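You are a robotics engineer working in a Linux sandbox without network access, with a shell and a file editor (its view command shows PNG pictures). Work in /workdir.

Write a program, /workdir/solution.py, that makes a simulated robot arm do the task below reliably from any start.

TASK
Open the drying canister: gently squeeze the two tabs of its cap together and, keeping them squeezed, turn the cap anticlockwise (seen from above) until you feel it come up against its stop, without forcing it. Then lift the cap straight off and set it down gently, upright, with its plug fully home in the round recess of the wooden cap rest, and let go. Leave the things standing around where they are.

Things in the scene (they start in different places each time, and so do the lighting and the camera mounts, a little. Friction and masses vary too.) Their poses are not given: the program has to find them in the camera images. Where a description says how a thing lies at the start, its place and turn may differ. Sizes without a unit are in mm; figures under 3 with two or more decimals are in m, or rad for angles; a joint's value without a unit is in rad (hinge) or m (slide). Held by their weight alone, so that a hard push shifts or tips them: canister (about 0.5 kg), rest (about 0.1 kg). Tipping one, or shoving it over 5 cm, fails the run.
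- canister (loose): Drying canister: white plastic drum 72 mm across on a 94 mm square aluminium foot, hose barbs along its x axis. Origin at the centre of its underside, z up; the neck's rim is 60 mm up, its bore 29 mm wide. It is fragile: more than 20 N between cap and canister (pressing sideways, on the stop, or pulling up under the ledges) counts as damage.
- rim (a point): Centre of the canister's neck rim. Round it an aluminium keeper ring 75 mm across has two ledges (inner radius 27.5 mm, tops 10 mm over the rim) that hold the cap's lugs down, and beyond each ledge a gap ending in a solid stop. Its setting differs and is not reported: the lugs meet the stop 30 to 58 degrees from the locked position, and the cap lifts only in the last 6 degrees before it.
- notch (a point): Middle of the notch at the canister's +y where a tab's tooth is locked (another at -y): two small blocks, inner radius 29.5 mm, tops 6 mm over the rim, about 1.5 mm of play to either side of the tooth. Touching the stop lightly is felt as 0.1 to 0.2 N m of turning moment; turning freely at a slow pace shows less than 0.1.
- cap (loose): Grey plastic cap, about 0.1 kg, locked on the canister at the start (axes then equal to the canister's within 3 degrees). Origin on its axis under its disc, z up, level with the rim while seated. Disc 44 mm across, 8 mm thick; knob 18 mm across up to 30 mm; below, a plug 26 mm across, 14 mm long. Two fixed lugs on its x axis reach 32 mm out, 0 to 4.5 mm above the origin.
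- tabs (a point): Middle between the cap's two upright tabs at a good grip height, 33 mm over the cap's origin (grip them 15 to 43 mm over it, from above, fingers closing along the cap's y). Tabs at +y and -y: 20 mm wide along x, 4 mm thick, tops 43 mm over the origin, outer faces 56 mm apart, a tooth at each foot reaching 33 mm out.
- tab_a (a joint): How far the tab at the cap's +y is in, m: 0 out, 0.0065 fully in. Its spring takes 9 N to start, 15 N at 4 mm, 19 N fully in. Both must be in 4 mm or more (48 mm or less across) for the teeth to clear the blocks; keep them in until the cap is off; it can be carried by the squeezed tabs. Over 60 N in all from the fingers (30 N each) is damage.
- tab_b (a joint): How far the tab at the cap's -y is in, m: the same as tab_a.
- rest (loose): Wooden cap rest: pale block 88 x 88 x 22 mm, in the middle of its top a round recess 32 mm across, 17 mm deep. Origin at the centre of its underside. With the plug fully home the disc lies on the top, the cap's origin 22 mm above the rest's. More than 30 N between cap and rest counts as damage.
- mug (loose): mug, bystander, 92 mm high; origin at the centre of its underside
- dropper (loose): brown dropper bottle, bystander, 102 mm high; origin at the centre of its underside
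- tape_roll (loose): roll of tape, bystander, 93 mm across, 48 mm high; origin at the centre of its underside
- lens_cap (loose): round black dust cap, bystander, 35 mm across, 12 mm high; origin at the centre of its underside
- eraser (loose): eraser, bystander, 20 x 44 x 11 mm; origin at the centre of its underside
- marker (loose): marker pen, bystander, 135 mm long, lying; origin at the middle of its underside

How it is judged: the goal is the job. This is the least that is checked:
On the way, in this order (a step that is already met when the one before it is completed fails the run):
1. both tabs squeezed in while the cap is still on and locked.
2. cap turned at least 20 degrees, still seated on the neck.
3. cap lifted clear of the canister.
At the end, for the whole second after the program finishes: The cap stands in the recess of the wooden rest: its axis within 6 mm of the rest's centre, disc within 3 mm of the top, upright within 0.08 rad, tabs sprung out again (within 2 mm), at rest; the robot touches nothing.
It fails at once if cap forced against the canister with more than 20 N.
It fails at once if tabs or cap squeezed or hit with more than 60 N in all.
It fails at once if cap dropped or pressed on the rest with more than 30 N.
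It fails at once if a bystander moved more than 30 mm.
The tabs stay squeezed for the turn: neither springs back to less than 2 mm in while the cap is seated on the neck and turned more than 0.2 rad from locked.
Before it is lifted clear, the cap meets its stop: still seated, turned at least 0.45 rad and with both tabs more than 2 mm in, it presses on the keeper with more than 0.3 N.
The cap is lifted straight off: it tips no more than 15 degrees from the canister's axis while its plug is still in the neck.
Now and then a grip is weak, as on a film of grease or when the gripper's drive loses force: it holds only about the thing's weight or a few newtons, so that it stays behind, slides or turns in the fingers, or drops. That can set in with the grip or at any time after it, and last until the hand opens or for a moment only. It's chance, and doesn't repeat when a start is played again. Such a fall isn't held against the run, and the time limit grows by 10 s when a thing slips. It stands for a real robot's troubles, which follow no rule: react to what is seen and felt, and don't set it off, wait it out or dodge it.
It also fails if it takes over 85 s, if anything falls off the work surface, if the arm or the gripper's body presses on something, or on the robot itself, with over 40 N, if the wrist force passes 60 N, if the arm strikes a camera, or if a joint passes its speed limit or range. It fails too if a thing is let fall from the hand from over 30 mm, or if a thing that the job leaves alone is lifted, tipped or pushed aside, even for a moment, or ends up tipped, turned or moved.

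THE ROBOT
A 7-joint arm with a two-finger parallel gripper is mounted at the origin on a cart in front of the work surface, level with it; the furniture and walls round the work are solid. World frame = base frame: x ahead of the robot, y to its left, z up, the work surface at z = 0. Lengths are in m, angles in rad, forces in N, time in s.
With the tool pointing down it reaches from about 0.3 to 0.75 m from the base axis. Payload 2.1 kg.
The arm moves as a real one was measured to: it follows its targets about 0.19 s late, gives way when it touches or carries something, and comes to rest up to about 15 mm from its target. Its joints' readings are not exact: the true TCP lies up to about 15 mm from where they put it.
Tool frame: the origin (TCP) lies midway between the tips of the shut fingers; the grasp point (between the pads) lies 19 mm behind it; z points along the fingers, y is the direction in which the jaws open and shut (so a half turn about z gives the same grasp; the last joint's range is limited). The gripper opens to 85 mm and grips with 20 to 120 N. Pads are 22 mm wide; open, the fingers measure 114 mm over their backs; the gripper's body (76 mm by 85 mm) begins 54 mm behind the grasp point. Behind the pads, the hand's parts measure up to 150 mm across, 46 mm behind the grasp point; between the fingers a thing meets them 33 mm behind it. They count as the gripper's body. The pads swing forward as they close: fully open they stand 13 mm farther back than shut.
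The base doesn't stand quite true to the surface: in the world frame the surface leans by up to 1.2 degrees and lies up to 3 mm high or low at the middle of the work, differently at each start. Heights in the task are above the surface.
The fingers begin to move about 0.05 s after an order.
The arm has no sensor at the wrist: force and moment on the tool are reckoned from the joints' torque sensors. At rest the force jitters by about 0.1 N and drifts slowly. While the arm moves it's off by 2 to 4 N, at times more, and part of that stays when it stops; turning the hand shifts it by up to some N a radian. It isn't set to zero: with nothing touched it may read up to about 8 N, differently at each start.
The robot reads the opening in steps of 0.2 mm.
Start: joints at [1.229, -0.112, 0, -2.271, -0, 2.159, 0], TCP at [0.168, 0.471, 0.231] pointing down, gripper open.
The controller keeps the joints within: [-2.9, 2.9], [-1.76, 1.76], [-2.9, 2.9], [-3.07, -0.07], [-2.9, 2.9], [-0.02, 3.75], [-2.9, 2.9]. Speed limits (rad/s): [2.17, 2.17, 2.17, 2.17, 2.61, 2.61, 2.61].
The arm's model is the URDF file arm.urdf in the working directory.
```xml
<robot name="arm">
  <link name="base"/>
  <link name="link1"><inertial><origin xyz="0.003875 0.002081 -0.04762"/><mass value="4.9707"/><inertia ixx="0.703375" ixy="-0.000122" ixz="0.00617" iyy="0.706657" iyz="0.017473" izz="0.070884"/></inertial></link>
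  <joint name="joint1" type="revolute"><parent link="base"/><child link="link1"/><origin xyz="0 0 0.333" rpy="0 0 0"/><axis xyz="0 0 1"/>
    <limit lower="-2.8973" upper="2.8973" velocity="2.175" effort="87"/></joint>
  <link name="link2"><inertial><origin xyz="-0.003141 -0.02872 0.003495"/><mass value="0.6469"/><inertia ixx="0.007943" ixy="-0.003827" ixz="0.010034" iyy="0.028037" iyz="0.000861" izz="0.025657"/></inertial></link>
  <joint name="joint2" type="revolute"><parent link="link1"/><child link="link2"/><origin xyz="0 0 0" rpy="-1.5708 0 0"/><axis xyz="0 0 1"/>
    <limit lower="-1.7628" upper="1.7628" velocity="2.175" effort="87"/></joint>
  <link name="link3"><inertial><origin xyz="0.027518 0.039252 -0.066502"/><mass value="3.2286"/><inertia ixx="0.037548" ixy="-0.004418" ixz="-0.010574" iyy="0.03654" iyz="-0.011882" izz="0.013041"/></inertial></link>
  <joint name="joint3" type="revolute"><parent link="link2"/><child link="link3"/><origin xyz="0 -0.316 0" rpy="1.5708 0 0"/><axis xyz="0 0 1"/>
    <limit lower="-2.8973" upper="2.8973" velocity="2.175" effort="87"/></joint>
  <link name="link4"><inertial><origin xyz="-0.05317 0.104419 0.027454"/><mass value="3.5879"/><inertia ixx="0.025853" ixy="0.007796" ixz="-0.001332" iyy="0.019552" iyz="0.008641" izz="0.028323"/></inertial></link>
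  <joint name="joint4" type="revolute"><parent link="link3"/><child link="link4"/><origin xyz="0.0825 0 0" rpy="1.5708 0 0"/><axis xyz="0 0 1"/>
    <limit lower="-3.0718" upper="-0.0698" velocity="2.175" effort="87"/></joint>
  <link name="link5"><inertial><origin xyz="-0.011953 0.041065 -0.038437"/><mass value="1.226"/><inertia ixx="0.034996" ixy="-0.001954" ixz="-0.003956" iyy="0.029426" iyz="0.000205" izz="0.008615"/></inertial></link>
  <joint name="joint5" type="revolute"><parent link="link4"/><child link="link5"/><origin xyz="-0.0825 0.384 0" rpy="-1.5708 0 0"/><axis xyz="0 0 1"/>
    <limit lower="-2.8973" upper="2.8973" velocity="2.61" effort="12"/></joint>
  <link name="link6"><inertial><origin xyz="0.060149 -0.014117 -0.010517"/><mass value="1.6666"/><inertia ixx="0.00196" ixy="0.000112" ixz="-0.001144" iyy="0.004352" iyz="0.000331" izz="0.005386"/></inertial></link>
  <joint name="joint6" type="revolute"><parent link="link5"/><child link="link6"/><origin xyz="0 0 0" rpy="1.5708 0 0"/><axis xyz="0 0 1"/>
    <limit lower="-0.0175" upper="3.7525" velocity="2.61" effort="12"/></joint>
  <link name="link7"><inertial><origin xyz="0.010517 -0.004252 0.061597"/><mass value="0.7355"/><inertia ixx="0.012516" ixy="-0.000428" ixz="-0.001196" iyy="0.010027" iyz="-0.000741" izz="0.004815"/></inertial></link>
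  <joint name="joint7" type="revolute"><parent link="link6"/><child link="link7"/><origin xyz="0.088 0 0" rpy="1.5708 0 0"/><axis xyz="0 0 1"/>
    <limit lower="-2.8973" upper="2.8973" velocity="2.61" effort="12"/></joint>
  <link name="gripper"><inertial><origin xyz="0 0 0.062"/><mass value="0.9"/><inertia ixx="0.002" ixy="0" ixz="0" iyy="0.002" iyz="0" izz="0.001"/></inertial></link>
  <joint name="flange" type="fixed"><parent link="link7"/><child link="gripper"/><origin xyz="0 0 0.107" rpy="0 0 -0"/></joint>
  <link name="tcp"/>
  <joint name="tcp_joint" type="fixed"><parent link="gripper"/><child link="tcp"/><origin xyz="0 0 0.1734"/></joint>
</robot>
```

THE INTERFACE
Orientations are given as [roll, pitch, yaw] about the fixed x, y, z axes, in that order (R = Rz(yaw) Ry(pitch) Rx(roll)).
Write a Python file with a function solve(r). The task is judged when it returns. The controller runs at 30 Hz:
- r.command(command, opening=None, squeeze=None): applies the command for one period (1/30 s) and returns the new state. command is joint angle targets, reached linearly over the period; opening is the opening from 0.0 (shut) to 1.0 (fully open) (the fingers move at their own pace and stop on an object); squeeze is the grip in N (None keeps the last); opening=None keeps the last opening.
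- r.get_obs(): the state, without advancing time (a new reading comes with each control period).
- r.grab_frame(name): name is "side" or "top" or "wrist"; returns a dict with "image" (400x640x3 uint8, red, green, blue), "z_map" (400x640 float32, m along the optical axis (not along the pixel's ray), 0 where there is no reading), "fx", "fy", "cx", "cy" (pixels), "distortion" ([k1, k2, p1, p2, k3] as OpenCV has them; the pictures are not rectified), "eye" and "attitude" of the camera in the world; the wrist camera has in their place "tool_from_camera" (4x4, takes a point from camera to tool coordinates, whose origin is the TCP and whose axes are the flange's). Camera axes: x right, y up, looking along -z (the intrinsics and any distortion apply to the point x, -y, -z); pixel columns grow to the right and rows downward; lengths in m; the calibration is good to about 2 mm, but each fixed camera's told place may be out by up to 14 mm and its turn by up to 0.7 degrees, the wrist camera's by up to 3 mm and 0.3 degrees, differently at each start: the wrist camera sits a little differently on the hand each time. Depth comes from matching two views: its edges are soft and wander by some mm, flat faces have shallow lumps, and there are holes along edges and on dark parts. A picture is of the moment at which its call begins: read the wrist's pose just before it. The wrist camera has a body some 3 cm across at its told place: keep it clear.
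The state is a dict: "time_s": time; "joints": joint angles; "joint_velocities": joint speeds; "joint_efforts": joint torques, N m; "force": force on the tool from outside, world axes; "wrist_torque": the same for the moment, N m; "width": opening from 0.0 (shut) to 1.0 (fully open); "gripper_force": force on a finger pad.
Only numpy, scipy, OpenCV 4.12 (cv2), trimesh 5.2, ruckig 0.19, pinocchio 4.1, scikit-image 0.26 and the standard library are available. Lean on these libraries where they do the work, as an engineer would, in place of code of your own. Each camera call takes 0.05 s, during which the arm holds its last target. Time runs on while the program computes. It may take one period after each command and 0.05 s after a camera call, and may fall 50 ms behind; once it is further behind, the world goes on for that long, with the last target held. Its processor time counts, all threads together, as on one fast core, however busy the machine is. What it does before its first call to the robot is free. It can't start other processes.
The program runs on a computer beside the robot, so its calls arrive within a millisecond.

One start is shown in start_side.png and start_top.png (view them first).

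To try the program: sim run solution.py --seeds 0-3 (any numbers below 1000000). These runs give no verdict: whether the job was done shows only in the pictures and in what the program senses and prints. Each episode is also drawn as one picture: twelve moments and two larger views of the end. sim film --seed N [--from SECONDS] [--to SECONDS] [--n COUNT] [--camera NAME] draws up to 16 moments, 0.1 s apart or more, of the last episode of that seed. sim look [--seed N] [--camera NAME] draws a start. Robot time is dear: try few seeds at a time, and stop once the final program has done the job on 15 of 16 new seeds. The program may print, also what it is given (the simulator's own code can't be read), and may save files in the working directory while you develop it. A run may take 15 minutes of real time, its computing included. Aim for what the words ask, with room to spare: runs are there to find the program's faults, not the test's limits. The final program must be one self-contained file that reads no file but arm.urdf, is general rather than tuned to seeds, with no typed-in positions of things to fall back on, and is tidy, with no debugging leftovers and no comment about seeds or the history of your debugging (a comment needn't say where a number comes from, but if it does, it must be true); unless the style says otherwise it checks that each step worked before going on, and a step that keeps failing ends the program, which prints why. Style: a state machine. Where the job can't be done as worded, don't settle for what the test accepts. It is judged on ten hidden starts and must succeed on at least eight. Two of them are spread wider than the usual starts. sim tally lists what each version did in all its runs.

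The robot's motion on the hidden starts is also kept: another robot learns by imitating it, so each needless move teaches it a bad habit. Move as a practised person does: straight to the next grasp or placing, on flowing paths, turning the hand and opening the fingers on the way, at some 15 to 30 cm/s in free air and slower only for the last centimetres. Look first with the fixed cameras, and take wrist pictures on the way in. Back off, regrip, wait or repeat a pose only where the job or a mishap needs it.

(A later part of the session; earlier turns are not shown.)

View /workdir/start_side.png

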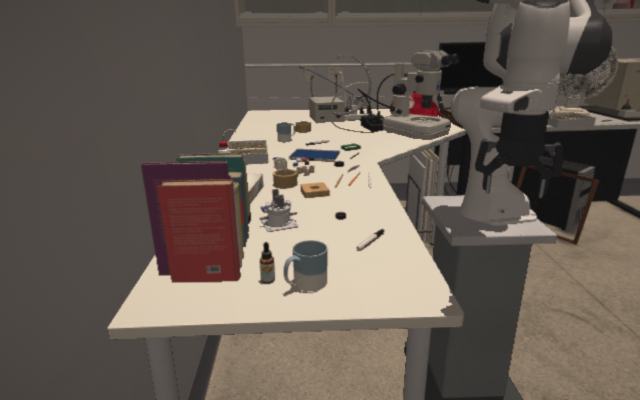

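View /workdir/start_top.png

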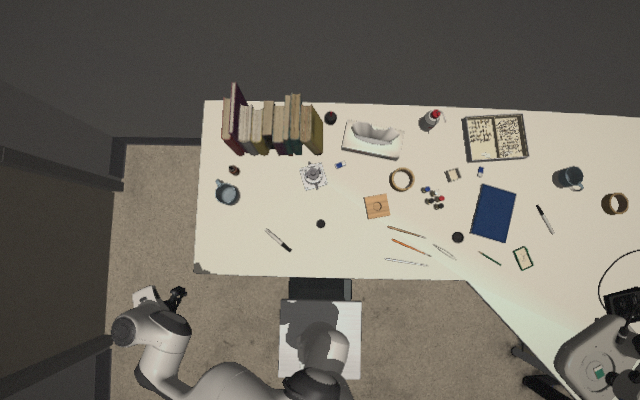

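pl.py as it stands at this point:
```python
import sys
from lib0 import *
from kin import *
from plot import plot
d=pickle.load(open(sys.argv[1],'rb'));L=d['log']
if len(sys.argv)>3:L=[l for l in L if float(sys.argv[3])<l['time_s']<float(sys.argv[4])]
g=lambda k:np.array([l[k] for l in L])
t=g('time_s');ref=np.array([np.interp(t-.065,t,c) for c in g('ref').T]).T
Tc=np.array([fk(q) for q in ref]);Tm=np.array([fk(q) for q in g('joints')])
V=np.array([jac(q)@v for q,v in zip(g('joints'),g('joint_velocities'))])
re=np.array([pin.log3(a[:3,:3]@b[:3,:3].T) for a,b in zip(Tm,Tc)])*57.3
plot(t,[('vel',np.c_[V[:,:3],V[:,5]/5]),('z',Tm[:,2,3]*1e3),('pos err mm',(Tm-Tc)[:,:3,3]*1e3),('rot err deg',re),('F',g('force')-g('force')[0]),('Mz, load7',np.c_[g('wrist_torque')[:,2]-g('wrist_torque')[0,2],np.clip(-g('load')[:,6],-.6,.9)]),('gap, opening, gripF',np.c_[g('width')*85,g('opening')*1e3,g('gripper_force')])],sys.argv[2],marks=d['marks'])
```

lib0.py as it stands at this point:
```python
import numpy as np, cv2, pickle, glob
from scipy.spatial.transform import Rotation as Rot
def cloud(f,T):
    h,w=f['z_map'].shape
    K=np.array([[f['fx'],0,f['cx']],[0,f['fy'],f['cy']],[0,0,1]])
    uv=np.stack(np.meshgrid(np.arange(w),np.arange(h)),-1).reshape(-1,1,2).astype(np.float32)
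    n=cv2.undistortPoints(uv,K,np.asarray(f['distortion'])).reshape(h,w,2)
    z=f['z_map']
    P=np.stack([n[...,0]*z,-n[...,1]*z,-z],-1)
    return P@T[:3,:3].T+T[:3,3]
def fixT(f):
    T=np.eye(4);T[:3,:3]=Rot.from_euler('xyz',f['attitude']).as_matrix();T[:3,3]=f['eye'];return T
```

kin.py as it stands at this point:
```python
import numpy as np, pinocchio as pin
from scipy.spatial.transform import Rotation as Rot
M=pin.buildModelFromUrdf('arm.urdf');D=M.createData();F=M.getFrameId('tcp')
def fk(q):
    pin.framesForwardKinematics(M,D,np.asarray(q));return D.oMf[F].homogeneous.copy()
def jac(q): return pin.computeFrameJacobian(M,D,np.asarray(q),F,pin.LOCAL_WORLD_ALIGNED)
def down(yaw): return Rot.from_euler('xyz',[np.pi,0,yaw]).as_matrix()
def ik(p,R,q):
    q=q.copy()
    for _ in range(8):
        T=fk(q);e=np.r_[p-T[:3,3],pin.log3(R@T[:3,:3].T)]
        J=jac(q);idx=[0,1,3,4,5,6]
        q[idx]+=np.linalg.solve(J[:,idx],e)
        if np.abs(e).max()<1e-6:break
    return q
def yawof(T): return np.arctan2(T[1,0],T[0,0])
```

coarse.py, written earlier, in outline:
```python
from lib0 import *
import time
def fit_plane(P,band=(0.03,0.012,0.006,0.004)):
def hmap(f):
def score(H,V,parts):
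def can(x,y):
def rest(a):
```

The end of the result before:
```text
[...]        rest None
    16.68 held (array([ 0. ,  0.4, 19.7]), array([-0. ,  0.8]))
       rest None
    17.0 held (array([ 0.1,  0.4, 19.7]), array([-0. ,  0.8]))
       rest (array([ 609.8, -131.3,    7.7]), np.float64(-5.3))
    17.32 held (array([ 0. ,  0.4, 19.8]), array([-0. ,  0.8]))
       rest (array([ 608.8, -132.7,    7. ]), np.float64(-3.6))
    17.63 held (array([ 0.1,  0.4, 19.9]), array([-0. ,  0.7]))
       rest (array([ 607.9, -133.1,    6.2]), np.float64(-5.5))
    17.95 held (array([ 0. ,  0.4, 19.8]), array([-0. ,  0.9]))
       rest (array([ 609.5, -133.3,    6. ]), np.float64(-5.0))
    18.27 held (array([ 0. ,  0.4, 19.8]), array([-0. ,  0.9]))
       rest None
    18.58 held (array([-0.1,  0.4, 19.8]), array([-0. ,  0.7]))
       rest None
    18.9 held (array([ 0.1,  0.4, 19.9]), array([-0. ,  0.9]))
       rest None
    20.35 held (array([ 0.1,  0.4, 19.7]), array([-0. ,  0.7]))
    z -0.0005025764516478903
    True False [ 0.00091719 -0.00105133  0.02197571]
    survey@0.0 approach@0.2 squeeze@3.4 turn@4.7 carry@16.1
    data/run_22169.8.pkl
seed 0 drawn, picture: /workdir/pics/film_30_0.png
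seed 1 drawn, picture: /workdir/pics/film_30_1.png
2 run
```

```bash
cd /workdir; python pl.py data/run_22170.4.pkl m0.png; python pl.py data/run_22169.8.pkl m1.png
```

View /workdir/m0.png

View /workdir/m1.png

View /workdir/pics/film_30_0.png

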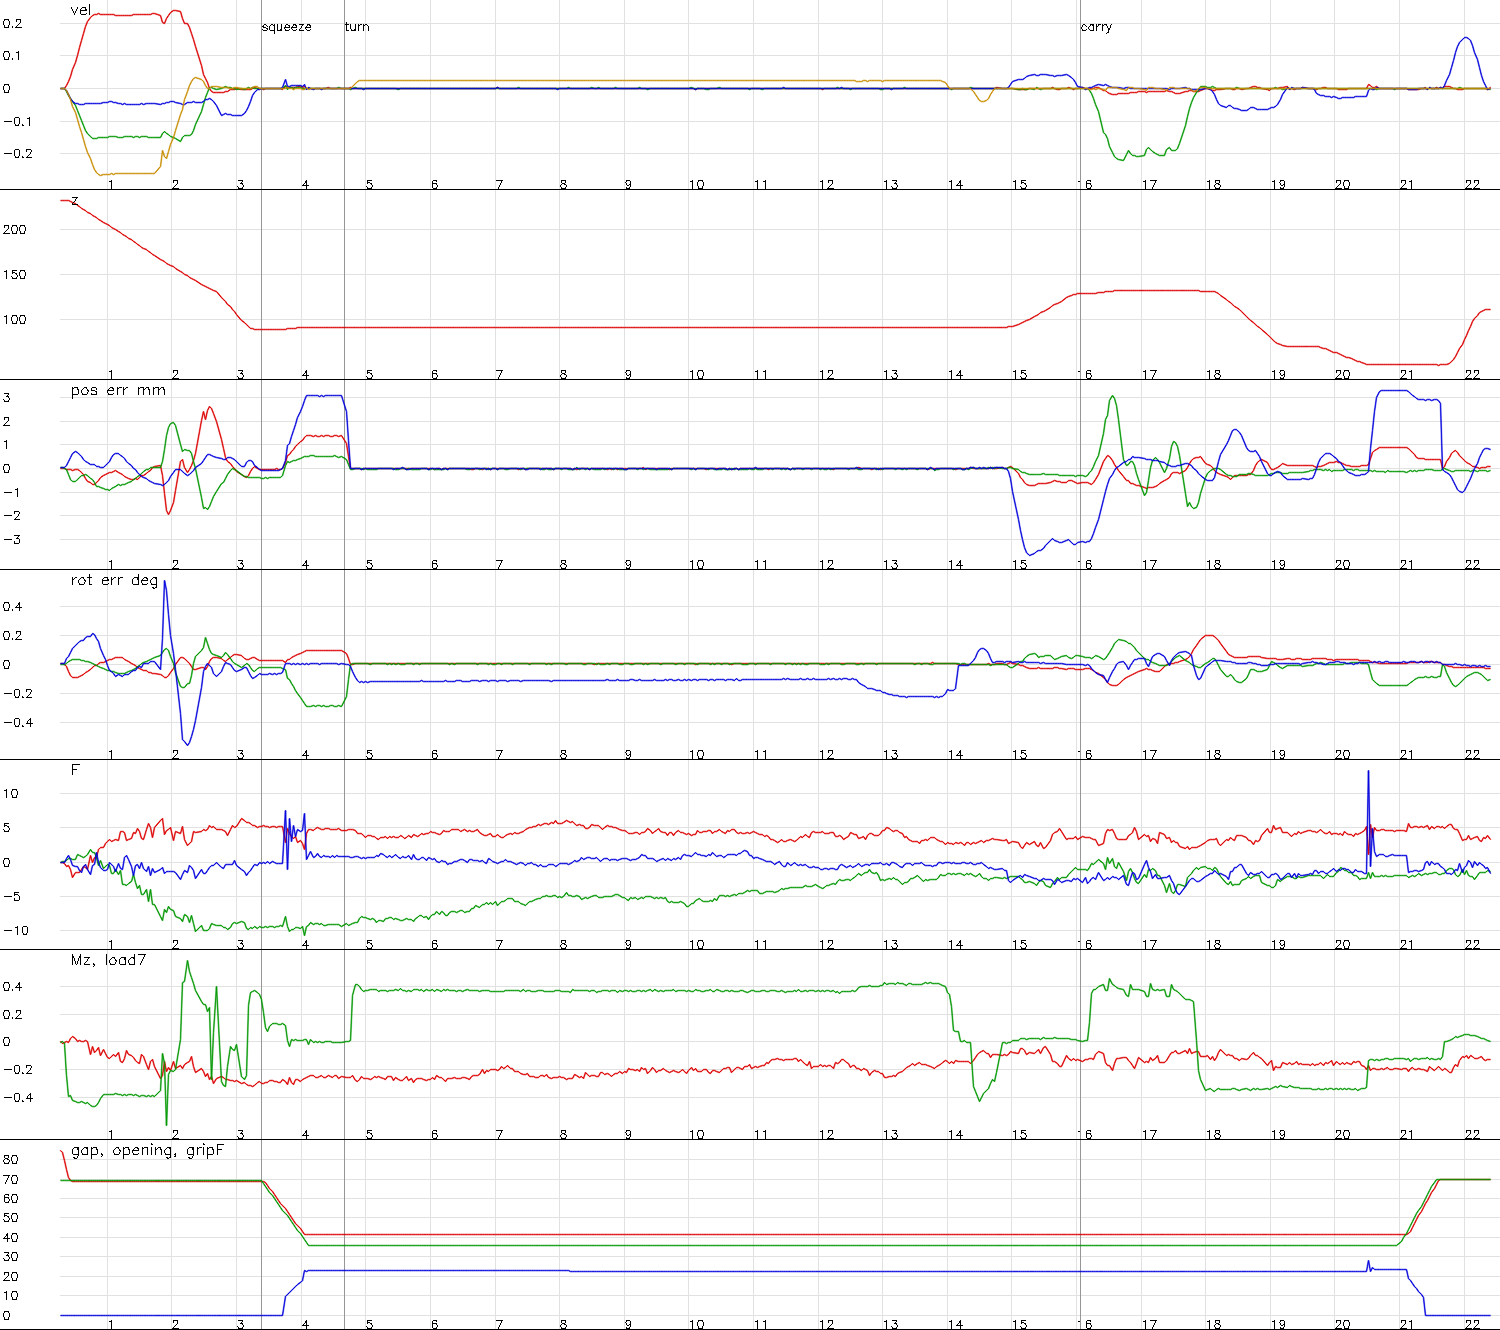

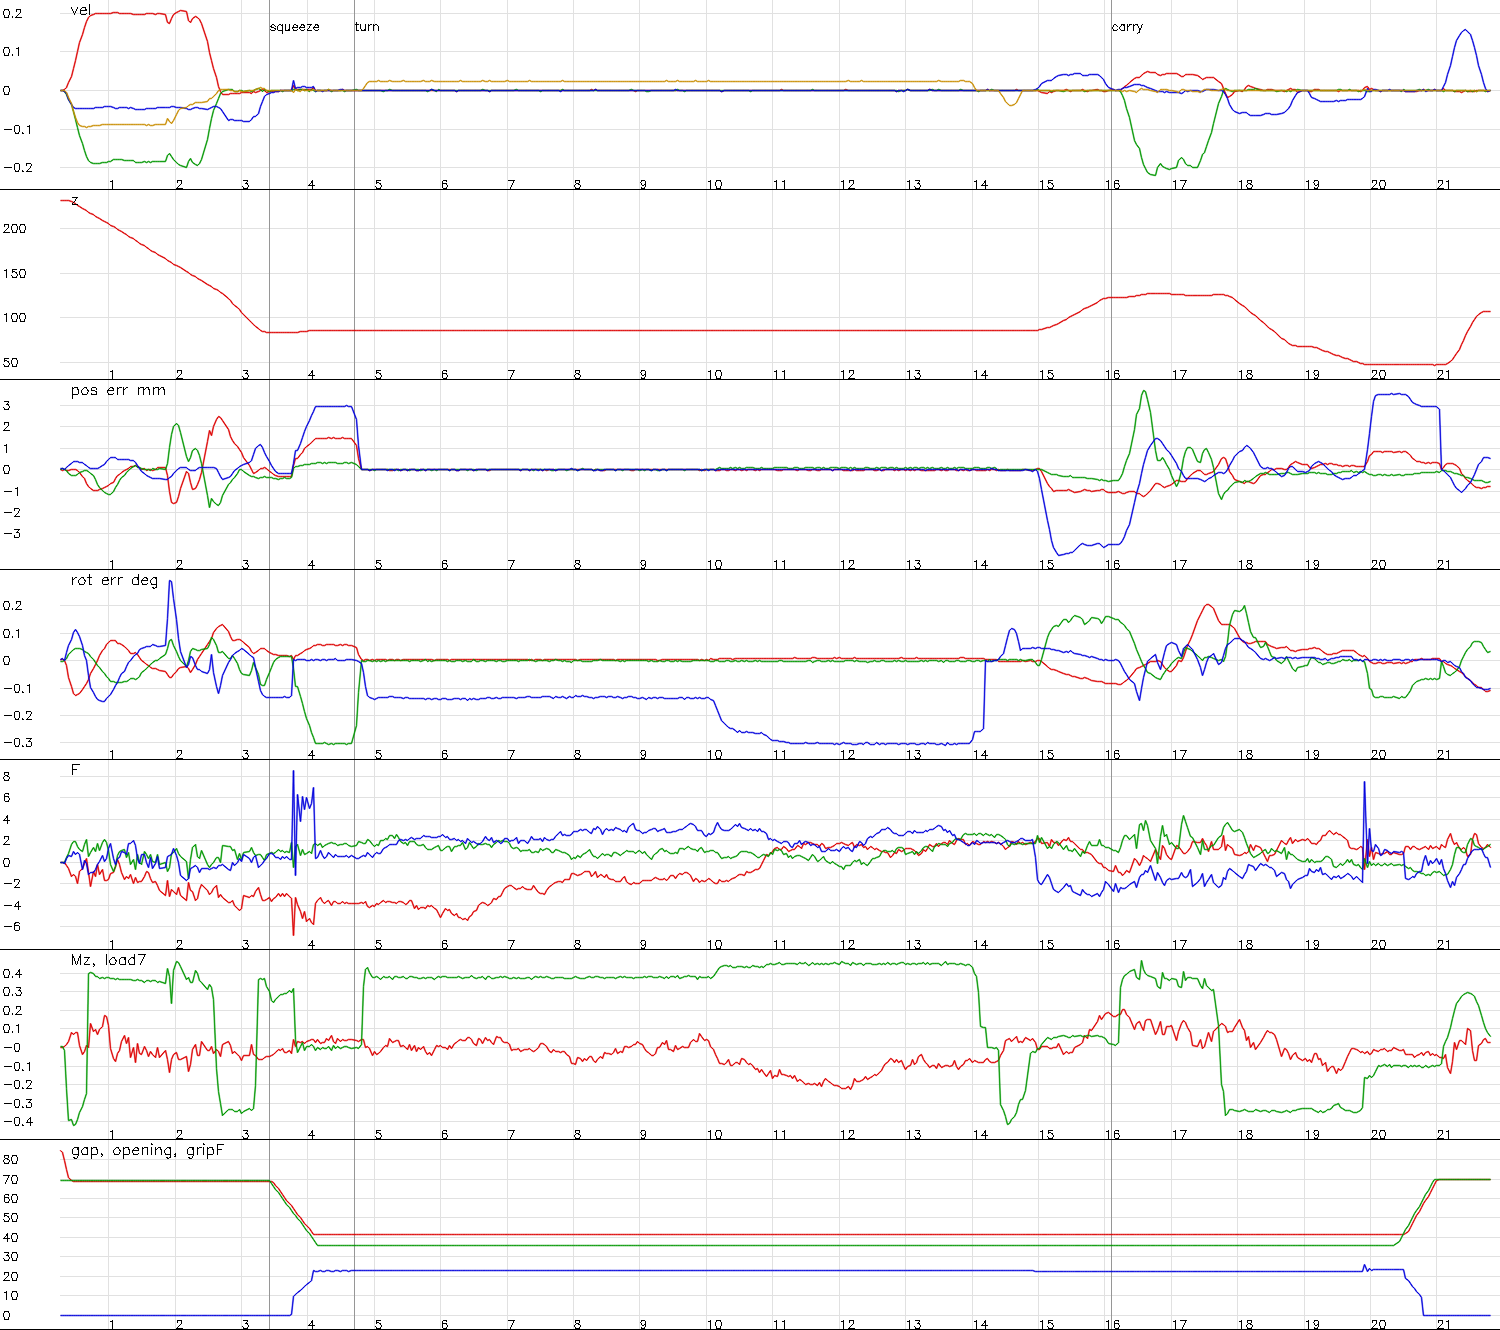

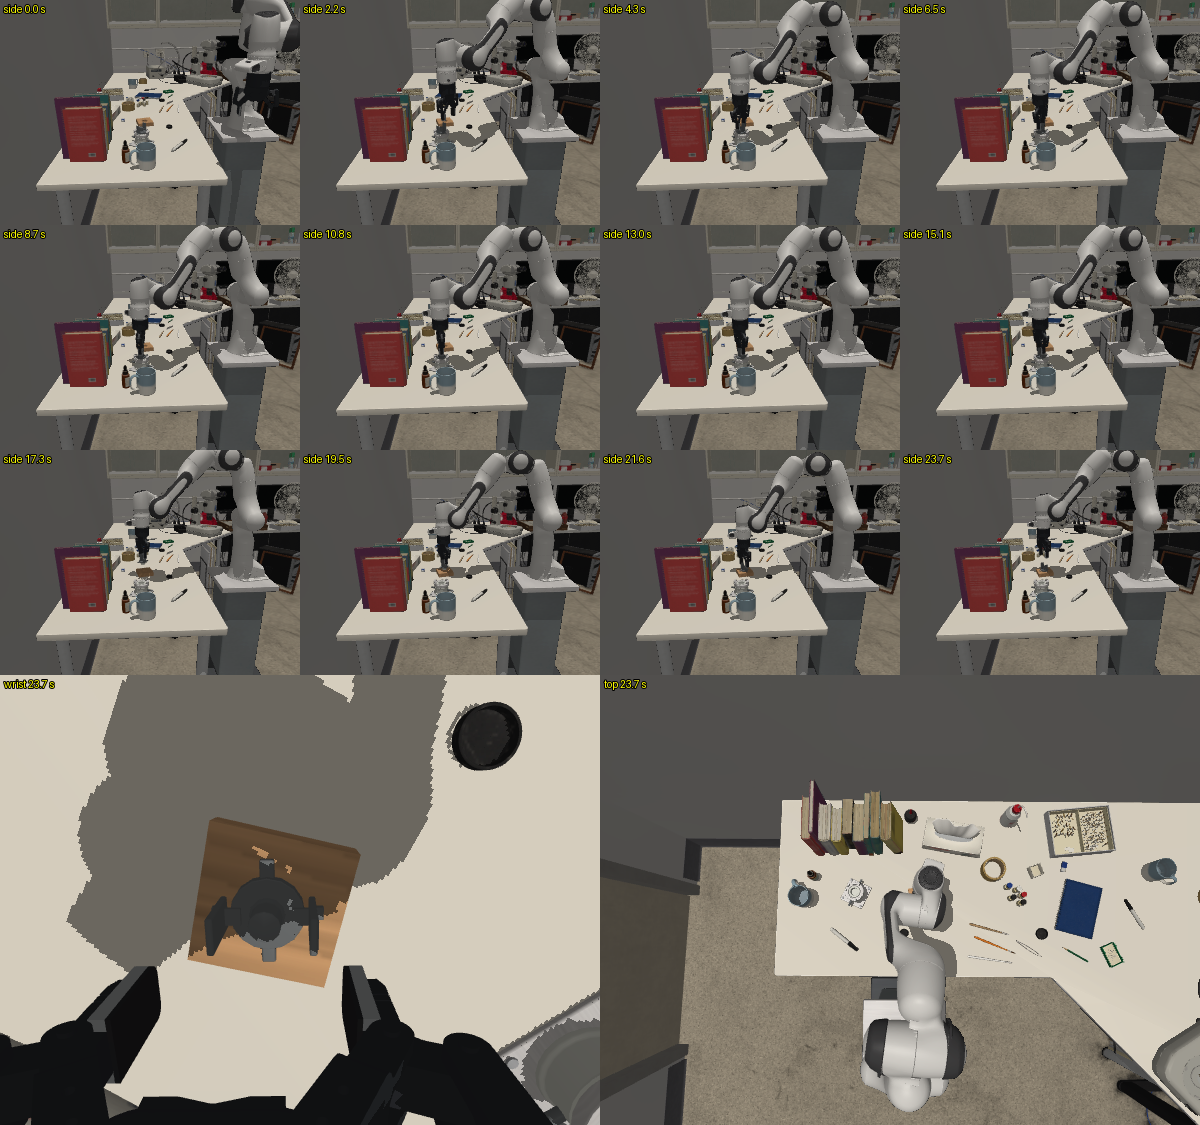

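```bash
cd /workdir; cat > ortho.py <<'E'
from lib0 import *
from kin import *
from coarse import fit_plane
def ortho(o,f,c,shift,lo=.0,hi=.11,S=3000,N=450):
    T=fk(o['joints']);Sh=np.eye(4);Sh[:3,3]=shift
    P=cloud(f,T@Sh@f['tool_from_camera'])[f['z_map']>0]
    k=fit_plane(P[::20]);P[:,2]-=P[:,:2]@k[:2]+k[2];P[:,:2]-=c
    P=P[(abs(P[:,:2])<N/2/S).all(1)&(P[:,2]<.1)];P=P[np.argsort(P[:,2])]
    im=np.zeros((N,N,3),np.uint8);col=cv2.applyColorMap(np.clip((P[:,2]-lo)/(hi-lo)*255,0,255).astype(np.uint8)[:,None],cv2.COLORMAP_TURBO)[:,0]
    for a,cc in zip(P,col):cv2.circle(im,(int(N/2-a[1]*S),int(N/2-a[0]*S)),1,cc.tolist(),-1)
    return im
E
python - <<'E'
from ortho import *
rows=[]
for p in ('22170.4','22169.8'):
    d=pickle.load(open(f'data/run_{p}.pkl','rb'));fr=[x for x in d['fr'] if x[0]=='wrist']
    pick=lambda t:min(fr,key=lambda x:abs(x[1]['time_s']-t))
    c=fk(pick(4.6)[1]['joints'])[:2,3]
    ts=(2.7,4.6,14.7,16.3)
    rows.append(np.hstack([ortho(*pick(t)[1:],c,d['shift'],-.01,.085) for t in ts]))
    rows.append(np.hstack([cv2.resize(cv2.convertScaleAbs(pick(t)[2]['image'][100:400,130:430,::-1],alpha=1.4),(450,450)) for t in ts]))
cv2.imwrite('m.png',np.vstack(rows))
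E
```

View /workdir/m.png

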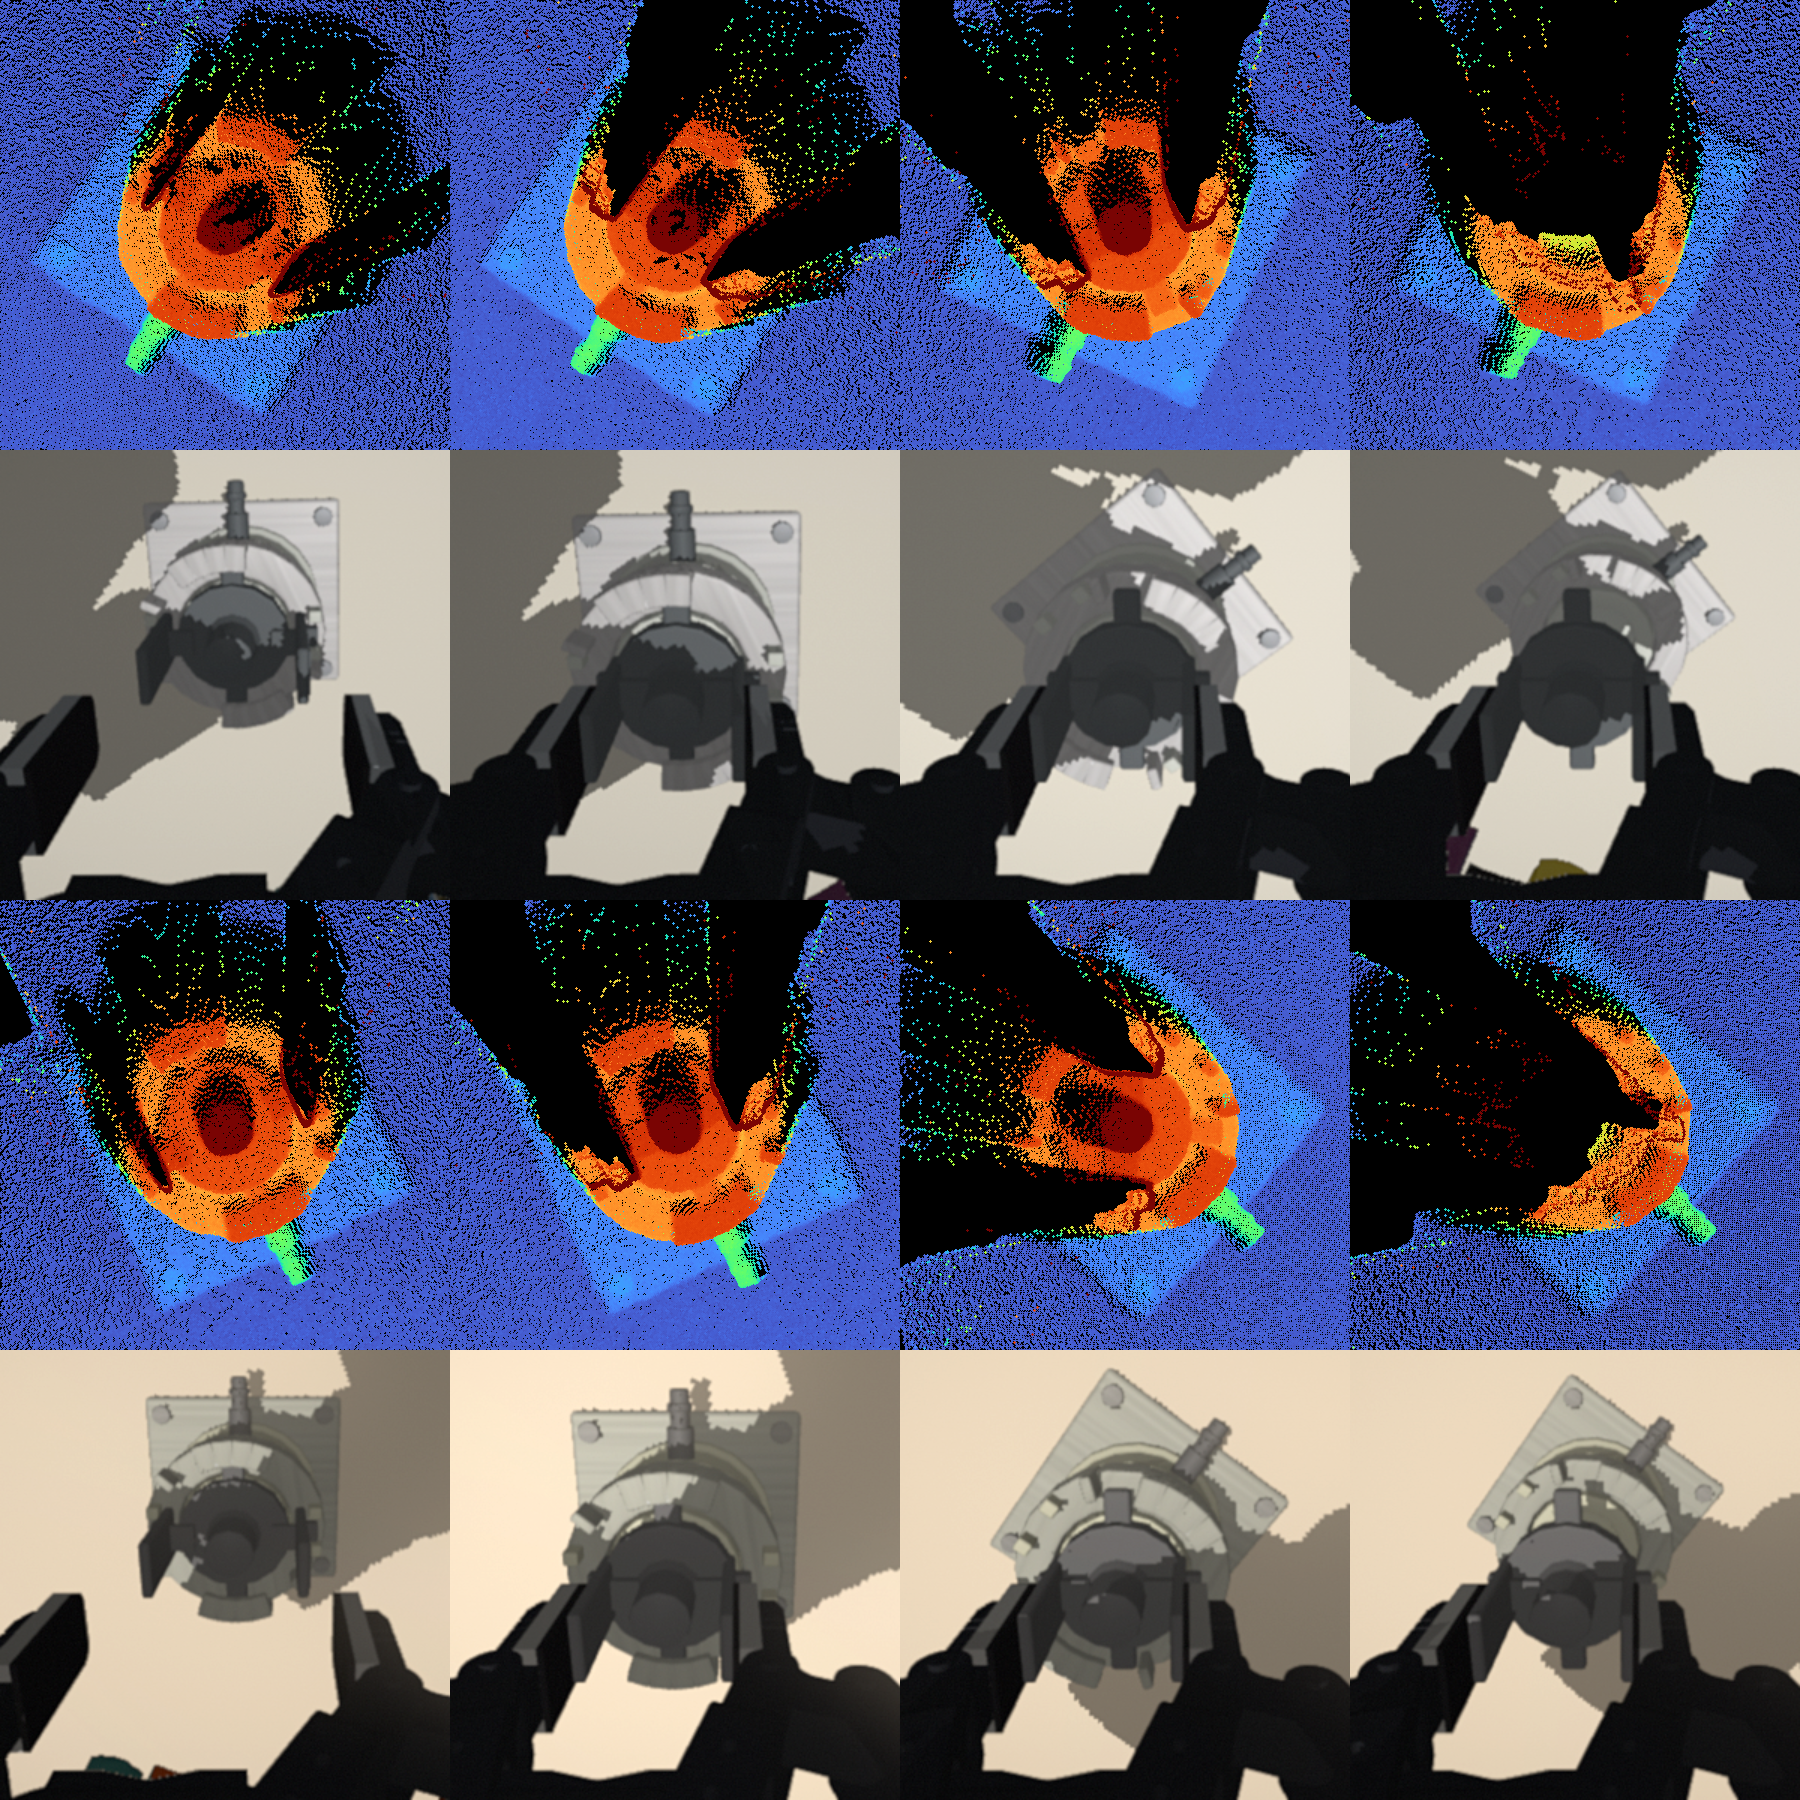

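```bash
cd /workdir; cat > prof.py <<'E'
from lib0 import *
def prof(f,shift,hz,r0=.029,r1=.036):
    P=cloud(f,f['tool_from_camera'])[f['z_map']>0]+shift
    h=(hz-P[:,2])*1e3;w=-(P[:,0]-1j*P[:,1]);r=abs(w);a=np.degrees(np.angle(w))
    k=(r>r0)&(r<r1)&(abs(a)<70)&(h>-5)&(h<15)
    im=np.full((220,900,3),255,np.uint8)
    for v in range(-70,71,10):cv2.line(im,(450+v*6,0),(450+v*6,220),(200,)*3 if v else (0,0,0))
    for v in (0,4.5,6,10):cv2.line(im,(0,int(160-v*10)),(900,int(160-v*10)),(200,)*3)
    for aa,hh,rr in zip(a[k],h[k],r[k]):cv2.circle(im,(int(450+aa*6),int(160-hh*10)),1,(0,0,255) if rr<.032 else (255,0,0),-1)
    return im
E
python - <<'E'
from prof import *
rows=[]
for p in ('22170.4','22169.8'):
    d=pickle.load(open(f'data/run_{p}.pkl','rb'));fr=[x for x in d['fr'] if x[0]=='wrist']
    pick=lambda t:min(fr,key=lambda x:abs(x[1]['time_s']-t))
    rows.append(np.hstack([prof(pick(t)[2],d['shift'],.0196) for t in (4.6,14.7)]))
cv2.imwrite('m.png',np.vstack(rows))
E
```

View /workdir/m.png

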